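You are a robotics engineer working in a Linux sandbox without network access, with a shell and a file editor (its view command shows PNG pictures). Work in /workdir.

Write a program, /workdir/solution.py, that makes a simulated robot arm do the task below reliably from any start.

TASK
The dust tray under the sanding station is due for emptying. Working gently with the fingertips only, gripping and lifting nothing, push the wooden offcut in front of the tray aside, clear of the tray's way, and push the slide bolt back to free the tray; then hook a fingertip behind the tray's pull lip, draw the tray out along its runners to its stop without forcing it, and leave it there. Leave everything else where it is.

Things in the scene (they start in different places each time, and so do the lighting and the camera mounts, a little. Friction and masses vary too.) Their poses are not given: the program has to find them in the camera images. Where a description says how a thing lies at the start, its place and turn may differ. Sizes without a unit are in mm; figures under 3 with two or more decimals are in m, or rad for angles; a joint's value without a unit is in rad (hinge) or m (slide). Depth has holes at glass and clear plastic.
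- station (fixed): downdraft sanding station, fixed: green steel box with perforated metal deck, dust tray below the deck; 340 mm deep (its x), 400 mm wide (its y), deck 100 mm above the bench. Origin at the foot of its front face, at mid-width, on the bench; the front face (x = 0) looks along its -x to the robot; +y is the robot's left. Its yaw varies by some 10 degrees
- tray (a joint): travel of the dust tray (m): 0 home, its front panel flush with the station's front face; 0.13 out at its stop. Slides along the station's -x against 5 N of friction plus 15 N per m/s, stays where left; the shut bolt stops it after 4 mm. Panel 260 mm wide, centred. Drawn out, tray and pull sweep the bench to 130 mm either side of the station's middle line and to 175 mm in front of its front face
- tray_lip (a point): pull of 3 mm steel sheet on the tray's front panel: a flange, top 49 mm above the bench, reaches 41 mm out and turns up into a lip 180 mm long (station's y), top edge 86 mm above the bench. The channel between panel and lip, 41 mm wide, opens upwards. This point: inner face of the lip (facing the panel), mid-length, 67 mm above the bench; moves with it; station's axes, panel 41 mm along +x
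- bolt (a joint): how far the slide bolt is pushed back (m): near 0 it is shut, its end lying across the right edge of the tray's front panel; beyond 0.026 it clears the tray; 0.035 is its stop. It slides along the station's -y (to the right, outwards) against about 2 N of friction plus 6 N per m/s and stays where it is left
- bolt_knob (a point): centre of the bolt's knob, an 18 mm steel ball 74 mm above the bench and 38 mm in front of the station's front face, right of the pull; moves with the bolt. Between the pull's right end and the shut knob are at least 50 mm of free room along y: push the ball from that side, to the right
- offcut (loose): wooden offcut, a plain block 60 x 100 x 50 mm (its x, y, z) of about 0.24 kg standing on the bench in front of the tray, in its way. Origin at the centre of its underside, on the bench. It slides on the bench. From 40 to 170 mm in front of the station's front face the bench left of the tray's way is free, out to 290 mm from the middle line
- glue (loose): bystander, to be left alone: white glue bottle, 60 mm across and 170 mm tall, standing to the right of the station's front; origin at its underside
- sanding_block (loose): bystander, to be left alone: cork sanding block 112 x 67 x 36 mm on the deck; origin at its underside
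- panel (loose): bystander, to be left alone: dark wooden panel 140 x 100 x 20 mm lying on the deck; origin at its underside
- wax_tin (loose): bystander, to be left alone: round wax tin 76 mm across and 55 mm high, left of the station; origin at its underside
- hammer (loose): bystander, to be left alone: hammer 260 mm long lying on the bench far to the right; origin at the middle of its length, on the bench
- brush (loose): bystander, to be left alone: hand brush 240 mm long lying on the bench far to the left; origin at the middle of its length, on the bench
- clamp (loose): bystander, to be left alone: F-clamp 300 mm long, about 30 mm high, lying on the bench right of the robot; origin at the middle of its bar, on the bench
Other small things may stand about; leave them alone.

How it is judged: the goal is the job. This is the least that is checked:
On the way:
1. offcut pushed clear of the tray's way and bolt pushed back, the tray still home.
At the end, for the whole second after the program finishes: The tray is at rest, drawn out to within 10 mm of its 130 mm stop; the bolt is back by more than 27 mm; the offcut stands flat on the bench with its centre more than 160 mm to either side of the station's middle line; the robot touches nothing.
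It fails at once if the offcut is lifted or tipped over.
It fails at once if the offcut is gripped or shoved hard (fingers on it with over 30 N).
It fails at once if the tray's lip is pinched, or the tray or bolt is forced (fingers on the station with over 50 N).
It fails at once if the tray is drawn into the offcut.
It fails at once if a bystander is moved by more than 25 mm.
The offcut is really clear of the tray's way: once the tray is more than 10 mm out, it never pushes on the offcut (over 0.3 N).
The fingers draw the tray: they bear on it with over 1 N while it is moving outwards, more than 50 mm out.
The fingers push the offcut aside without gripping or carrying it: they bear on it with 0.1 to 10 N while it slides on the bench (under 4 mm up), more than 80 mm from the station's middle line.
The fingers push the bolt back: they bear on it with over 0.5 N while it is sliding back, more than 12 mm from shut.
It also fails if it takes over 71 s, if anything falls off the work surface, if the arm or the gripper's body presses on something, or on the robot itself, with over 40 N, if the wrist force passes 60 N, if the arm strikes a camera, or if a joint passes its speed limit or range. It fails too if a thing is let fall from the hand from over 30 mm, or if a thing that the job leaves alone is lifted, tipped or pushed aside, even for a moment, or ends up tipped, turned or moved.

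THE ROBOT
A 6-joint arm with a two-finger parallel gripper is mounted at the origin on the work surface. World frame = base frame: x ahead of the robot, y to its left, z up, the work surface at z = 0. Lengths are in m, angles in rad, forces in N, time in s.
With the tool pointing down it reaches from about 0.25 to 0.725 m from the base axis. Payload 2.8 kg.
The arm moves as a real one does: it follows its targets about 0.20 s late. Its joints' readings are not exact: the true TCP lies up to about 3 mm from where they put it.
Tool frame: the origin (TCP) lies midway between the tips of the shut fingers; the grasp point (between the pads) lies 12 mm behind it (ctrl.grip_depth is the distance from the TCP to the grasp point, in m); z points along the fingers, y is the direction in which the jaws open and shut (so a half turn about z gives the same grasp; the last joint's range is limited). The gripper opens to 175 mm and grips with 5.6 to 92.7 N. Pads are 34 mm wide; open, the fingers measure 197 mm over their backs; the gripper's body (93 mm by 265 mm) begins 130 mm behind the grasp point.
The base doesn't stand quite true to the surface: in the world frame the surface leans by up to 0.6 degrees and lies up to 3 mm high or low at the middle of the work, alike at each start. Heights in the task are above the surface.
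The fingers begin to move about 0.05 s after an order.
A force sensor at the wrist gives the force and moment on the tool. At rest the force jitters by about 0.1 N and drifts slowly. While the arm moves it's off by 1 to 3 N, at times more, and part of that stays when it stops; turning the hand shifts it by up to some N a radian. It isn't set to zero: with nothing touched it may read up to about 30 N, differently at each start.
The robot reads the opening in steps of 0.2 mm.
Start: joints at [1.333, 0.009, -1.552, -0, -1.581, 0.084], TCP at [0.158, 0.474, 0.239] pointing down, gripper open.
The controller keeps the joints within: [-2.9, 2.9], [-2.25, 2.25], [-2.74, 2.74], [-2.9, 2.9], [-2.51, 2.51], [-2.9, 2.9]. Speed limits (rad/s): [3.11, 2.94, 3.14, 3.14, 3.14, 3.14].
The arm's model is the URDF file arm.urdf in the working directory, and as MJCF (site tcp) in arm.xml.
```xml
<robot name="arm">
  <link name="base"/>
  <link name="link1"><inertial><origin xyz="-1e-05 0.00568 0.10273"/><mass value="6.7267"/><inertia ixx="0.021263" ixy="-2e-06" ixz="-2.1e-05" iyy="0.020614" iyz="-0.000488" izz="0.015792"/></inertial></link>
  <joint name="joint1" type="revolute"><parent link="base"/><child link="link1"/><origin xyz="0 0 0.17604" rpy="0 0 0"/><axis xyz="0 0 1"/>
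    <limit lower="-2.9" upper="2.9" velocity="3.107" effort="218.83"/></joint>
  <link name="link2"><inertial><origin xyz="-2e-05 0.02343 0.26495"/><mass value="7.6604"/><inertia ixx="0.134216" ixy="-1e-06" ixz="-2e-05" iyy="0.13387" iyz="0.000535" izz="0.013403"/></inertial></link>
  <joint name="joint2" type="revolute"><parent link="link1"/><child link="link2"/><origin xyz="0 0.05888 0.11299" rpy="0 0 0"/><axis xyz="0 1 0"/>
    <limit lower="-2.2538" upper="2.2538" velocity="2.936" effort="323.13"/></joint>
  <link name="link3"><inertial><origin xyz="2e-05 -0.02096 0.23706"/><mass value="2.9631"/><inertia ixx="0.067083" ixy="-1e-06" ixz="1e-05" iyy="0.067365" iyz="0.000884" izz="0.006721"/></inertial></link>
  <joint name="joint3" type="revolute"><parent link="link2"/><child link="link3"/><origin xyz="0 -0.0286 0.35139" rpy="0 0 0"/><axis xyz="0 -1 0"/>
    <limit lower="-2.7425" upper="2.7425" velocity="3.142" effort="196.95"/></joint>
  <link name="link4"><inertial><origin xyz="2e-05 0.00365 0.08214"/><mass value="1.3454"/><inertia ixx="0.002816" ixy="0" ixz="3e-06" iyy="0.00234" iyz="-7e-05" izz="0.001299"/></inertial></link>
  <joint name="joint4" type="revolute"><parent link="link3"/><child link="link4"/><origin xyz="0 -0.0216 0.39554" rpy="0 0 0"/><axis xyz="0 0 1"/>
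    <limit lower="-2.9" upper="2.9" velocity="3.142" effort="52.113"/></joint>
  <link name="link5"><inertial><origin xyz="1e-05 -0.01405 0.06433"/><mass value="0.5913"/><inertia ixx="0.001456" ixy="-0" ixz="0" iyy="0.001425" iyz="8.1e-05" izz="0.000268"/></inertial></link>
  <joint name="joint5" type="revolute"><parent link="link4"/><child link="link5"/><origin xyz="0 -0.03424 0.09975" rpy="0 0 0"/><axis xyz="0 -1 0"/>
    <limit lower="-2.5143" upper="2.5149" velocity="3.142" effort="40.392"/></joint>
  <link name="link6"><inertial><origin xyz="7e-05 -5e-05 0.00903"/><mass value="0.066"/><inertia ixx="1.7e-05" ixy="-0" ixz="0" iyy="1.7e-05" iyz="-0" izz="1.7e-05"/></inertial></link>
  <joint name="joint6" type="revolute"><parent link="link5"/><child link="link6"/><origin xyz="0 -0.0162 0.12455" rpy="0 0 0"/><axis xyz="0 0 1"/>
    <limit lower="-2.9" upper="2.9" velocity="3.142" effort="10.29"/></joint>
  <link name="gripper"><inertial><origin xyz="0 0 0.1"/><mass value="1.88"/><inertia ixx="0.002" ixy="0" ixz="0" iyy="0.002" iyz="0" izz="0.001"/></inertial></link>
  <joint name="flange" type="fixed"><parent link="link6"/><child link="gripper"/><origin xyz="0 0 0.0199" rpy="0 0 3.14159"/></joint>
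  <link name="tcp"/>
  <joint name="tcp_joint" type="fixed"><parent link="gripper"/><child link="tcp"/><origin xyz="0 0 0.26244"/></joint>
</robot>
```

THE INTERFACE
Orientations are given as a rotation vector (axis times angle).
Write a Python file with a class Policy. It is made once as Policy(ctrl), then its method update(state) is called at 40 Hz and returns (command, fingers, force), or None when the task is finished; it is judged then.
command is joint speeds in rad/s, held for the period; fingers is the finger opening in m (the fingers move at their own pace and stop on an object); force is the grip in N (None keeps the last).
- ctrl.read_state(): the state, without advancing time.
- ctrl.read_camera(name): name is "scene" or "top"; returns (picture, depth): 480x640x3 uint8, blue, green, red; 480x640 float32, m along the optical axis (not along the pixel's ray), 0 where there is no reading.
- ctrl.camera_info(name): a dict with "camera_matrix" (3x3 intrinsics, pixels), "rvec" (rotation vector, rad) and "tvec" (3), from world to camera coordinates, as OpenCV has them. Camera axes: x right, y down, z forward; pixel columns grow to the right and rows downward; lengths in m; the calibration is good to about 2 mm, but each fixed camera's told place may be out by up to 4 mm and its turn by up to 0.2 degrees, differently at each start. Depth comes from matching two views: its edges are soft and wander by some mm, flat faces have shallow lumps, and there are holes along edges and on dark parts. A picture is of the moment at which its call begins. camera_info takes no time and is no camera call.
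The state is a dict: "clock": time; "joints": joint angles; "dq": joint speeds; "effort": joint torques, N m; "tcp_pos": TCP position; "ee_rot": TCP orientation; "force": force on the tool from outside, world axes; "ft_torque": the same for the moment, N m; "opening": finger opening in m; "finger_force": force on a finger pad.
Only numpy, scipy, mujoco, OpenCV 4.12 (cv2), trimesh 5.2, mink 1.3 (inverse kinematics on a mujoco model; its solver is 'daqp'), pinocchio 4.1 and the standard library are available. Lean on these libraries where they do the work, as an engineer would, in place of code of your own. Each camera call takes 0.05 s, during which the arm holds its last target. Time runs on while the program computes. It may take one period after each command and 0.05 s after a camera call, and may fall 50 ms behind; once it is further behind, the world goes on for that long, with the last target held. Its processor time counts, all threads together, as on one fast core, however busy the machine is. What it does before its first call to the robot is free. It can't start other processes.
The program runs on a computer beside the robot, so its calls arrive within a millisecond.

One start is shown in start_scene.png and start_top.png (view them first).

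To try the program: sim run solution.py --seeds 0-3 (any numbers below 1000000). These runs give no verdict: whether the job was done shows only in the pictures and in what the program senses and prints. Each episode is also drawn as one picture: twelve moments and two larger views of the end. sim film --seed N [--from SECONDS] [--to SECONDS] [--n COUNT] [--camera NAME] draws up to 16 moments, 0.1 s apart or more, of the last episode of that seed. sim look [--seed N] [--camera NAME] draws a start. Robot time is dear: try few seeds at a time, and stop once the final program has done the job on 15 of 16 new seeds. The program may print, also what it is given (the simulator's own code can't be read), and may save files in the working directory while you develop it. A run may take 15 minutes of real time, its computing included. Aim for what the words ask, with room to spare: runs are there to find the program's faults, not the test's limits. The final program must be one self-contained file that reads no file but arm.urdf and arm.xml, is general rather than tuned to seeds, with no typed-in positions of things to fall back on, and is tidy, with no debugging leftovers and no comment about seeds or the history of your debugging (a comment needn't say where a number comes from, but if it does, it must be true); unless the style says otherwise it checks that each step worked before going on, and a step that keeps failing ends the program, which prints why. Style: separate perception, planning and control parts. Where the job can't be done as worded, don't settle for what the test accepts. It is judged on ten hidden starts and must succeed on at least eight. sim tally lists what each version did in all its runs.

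View /workdir/start_scene.png

View /workdir/start_top.png

```bash
cd /workdir; ls -la; cat arm.xml; sim --help; nproc
```

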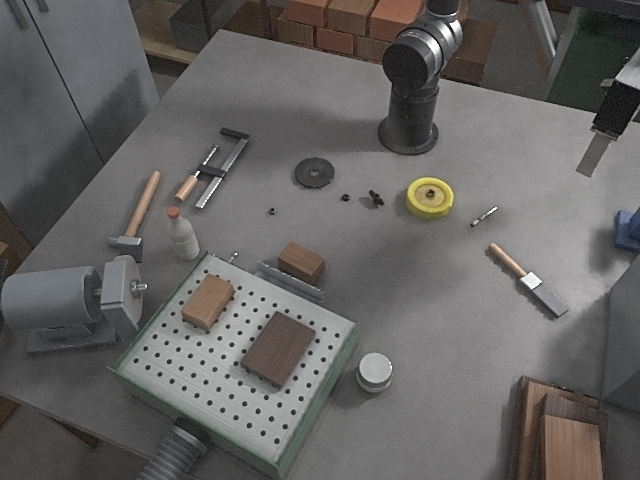

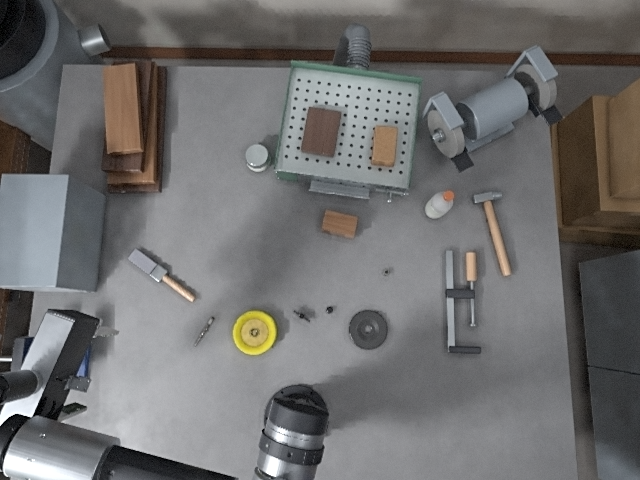

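```text
total 876
drwxr-xr-x  3 agent agent   4096 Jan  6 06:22 .
drwxr-xr-x 23 root  root    4096 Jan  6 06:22 ..
-rw-r--r--  1 agent agent   3052 Jan  1  1970 arm.urdf
-rw-r--r--  1 agent agent   2090 Jan  1  1970 arm.xml
drwxr-xr-x  2 agent agent   4096 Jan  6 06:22 pics
-rw-r--r--  1 agent agent 451682 Jan  1  1970 start_scene.png
-rw-r--r--  1 agent agent 417858 Jan  1  1970 start_top.png
<mujoco model="arm">
  <compiler angle="radian" eulerseq="XYZ"/>
  <worldbody>
    <body name="link1" pos="0 0 0.17604" euler="0 0 0">
      <joint name="joint1" axis="0 0 1" range="-2.9 2.9" armature="7.01"/>
      <inertial pos="-1e-05 0.00568 0.10273" mass="6.7267" fullinertia="0.021263 0.020614 0.015792 -2e-06 -2.1e-05 -0.000488"/>
      <body name="link2" pos="0 0.05888 0.11299" euler="0 0 0">
        <joint name="joint2" axis="0 1 0" range="-2.2538 2.2538" armature="11.8"/>
        <inertial pos="-2e-05 0.02343 0.26495" mass="7.6604" fullinertia="0.134216 0.13387 0.013403 -1e-06 -2e-05 0.000535"/>
        <body name="link3" pos="0 -0.0286 0.35139" euler="0 0 0">
          <joint name="joint3" axis="0 -1 0" range="-2.7425 2.7425" armature="4.06"/>
          <inertial pos="2e-05 -0.02096 0.23706" mass="2.9631" fullinertia="0.067083 0.067365 0.006721 -1e-06 1e-05 0.000884"/>
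          <body name="link4" pos="0 -0.0216 0.39554" euler="0 0 0">
            <joint name="joint4" axis="0 0 1" range="-2.9 2.9" armature="0.266"/>
            <inertial pos="2e-05 0.00365 0.08214" mass="1.3454" fullinertia="0.002816 0.00234 0.001299 0 3e-06 -7e-05"/>
            <body name="link5" pos="0 -0.03424 0.09975" euler="0 0 0">
              <joint name="joint5" axis="0 -1 0" range="-2.5143 2.5149" armature="0.261"/>
              <inertial pos="1e-05 -0.01405 0.06433" mass="0.5913" fullinertia="0.001456 0.001425 0.000268 -0 0 8.1e-05"/>
              <body name="link6" pos="0 -0.0162 0.12455" euler="0 0 0">
                <joint name="joint6" axis="0 0 1" range="-2.9 2.9" armature="0.0325"/>
                <inertial pos="7e-05 -5e-05 0.00903" mass="0.066" fullinertia="1.7e-05 1.7e-05 1.7e-05 -0 0 -0"/>
                <body name="gripper" pos="0 0 0.0199" euler="0 0 3.14159">
                  <inertial pos="0 0 0.100" mass="1.88" diaginertia="0.002 0.002 0.001"/>
                  <site name="tcp" pos="0 0 0.26244"/>
                </body>
              </body>
            </body>
          </body>
        </body>
      </body>
    </body>
  </worldbody>
</mujoco>usage: sim [-h] {run,look,film,tally} ...

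positional arguments:
  {run,look,film,tally}

options:
  -h, --help            show this help message and exit
4
```

```bash
cd /workdir; for c in run look film tally; do sim $c --help; done; ls pics; cat arm.urdf | tail -20; python -c "import matplotlib; print(matplotlib.__version__)"
```

```text
usage: sim run [-h] [--seeds SEEDS] [--film] program

positional arguments:
  program

options:
  -h, --help     show this help message and exit
  --seeds SEEDS
  --film
usage: sim look [-h] [--seed SEED] [--camera CAMERA]

options:
  -h, --help       show this help message and exit
  --seed SEED
  --camera CAMERA
usage: sim film [-h] [--seed SEED] [--from START] [--to STOP] [--n N]
                [--camera CAMERA]

options:
  -h, --help       show this help message and exit
  --seed SEED
  --from START
  --to STOP
  --n N
  --camera CAMERA
usage: sim tally [-h] [program]

positional arguments:
  program

options:
  -h, --help  show this help message and exit
  <link name="link2"><inertial><origin xyz="-2e-05 0.02343 0.26495"/><mass value="7.6604"/><inertia ixx="0.134216" ixy="-1e-06" ixz="-2e-05" iyy="0.13387" iyz="0.000535" izz="0.013403"/></inertial></link>
  <joint name="joint2" type="revolute"><parent link="link1"/><child link="link2"/><origin xyz="0 0.05888 0.11299" rpy="0 0 0"/><axis xyz="0 1 0"/>
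    <limit lower="-2.2538" upper="2.2538" velocity="2.936" effort="323.13"/></joint>
  <link name="link3"><inertial><origin xyz="2e-05 -0.02096 0.23706"/><mass value="2.9631"/><inertia ixx="0.067083" ixy="-1e-06" ixz="1e-05" iyy="0.067365" iyz="0.000884" izz="0.006721"/></inertial></link>
  <joint name="joint3" type="revolute"><parent link="link2"/><child link="link3"/><origin xyz="0 -0.0286 0.35139" rpy="0 0 0"/><axis xyz="0 -1 0"/>
    <limit lower="-2.7425" upper="2.7425" velocity="3.142" effort="196.95"/></joint>
  <link name="link4"><inertial><origin xyz="2e-05 0.00365 0.08214"/><mass value="1.3454"/><inertia ixx="0.002816" ixy="0" ixz="3e-06" iyy="0.00234" iyz="-7e-05" izz="0.001299"/></inertial></link>
  <joint name="joint4" type="revolute"><parent link="link3"/><child link="link4"/><origin xyz="0 -0.0216 0.39554" rpy="0 0 0"/><axis xyz="0 0 1"/>
    <limit lower="-2.9" upper="2.9" velocity="3.142" effort="52.113"/></joint>
  <link name="link5"><inertial><origin xyz="1e-05 -0.01405 0.06433"/><mass value="0.5913"/><inertia ixx="0.001456" ixy="-0" ixz="0" iyy="0.001425" iyz="8.1e-05" izz="0.000268"/></inertial></link>
  <joint name="joint5" type="revolute"><parent link="link4"/><child link="link5"/><origin xyz="0 -0.03424 0.09975" rpy="0 0 0"/><axis xyz="0 -1 0"/>
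    <limit lower="-2.5143" upper="2.5149" velocity="3.142" effort="40.392"/></joint>
  <link name="link6"><inertial><origin xyz="7e-05 -5e-05 0.00903"/><mass value="0.066"/><inertia ixx="1.7e-05" ixy="-0" ixz="0" iyy="1.7e-05" iyz="-0" izz="1.7e-05"/></inertial></link>
  <joint name="joint6" type="revolute"><parent link="link5"/><child link="link6"/><origin xyz="0 -0.0162 0.12455" rpy="0 0 0"/><axis xyz="0 0 1"/>
    <limit lower="-2.9" upper="2.9" velocity="3.142" effort="10.29"/></joint>
  <link name="gripper"><inertial><origin xyz="0 0 0.1"/><mass value="1.88"/><inertia ixx="0.002" ixy="0" ixz="0" iyy="0.002" iyz="0" izz="0.001"/></inertial></link>
  <joint name="flange" type="fixed"><parent link="link6"/><child link="gripper"/><origin xyz="0 0 0.0199" rpy="0 0 3.14159"/></joint>
  <link name="tcp"/>
  <joint name="tcp_joint" type="fixed"><parent link="gripper"/><child link="tcp"/><origin xyz="0 0 0.26244"/></joint>
</robot>
Traceback (most recent call last):
  File "<string>", line 1, in <module>
    import matplotlib; print(matplotlib.__version__)
    ^^^^^^^^^^^^^^^^^
ModuleNotFoundError: No module named 'matplotlib'
```

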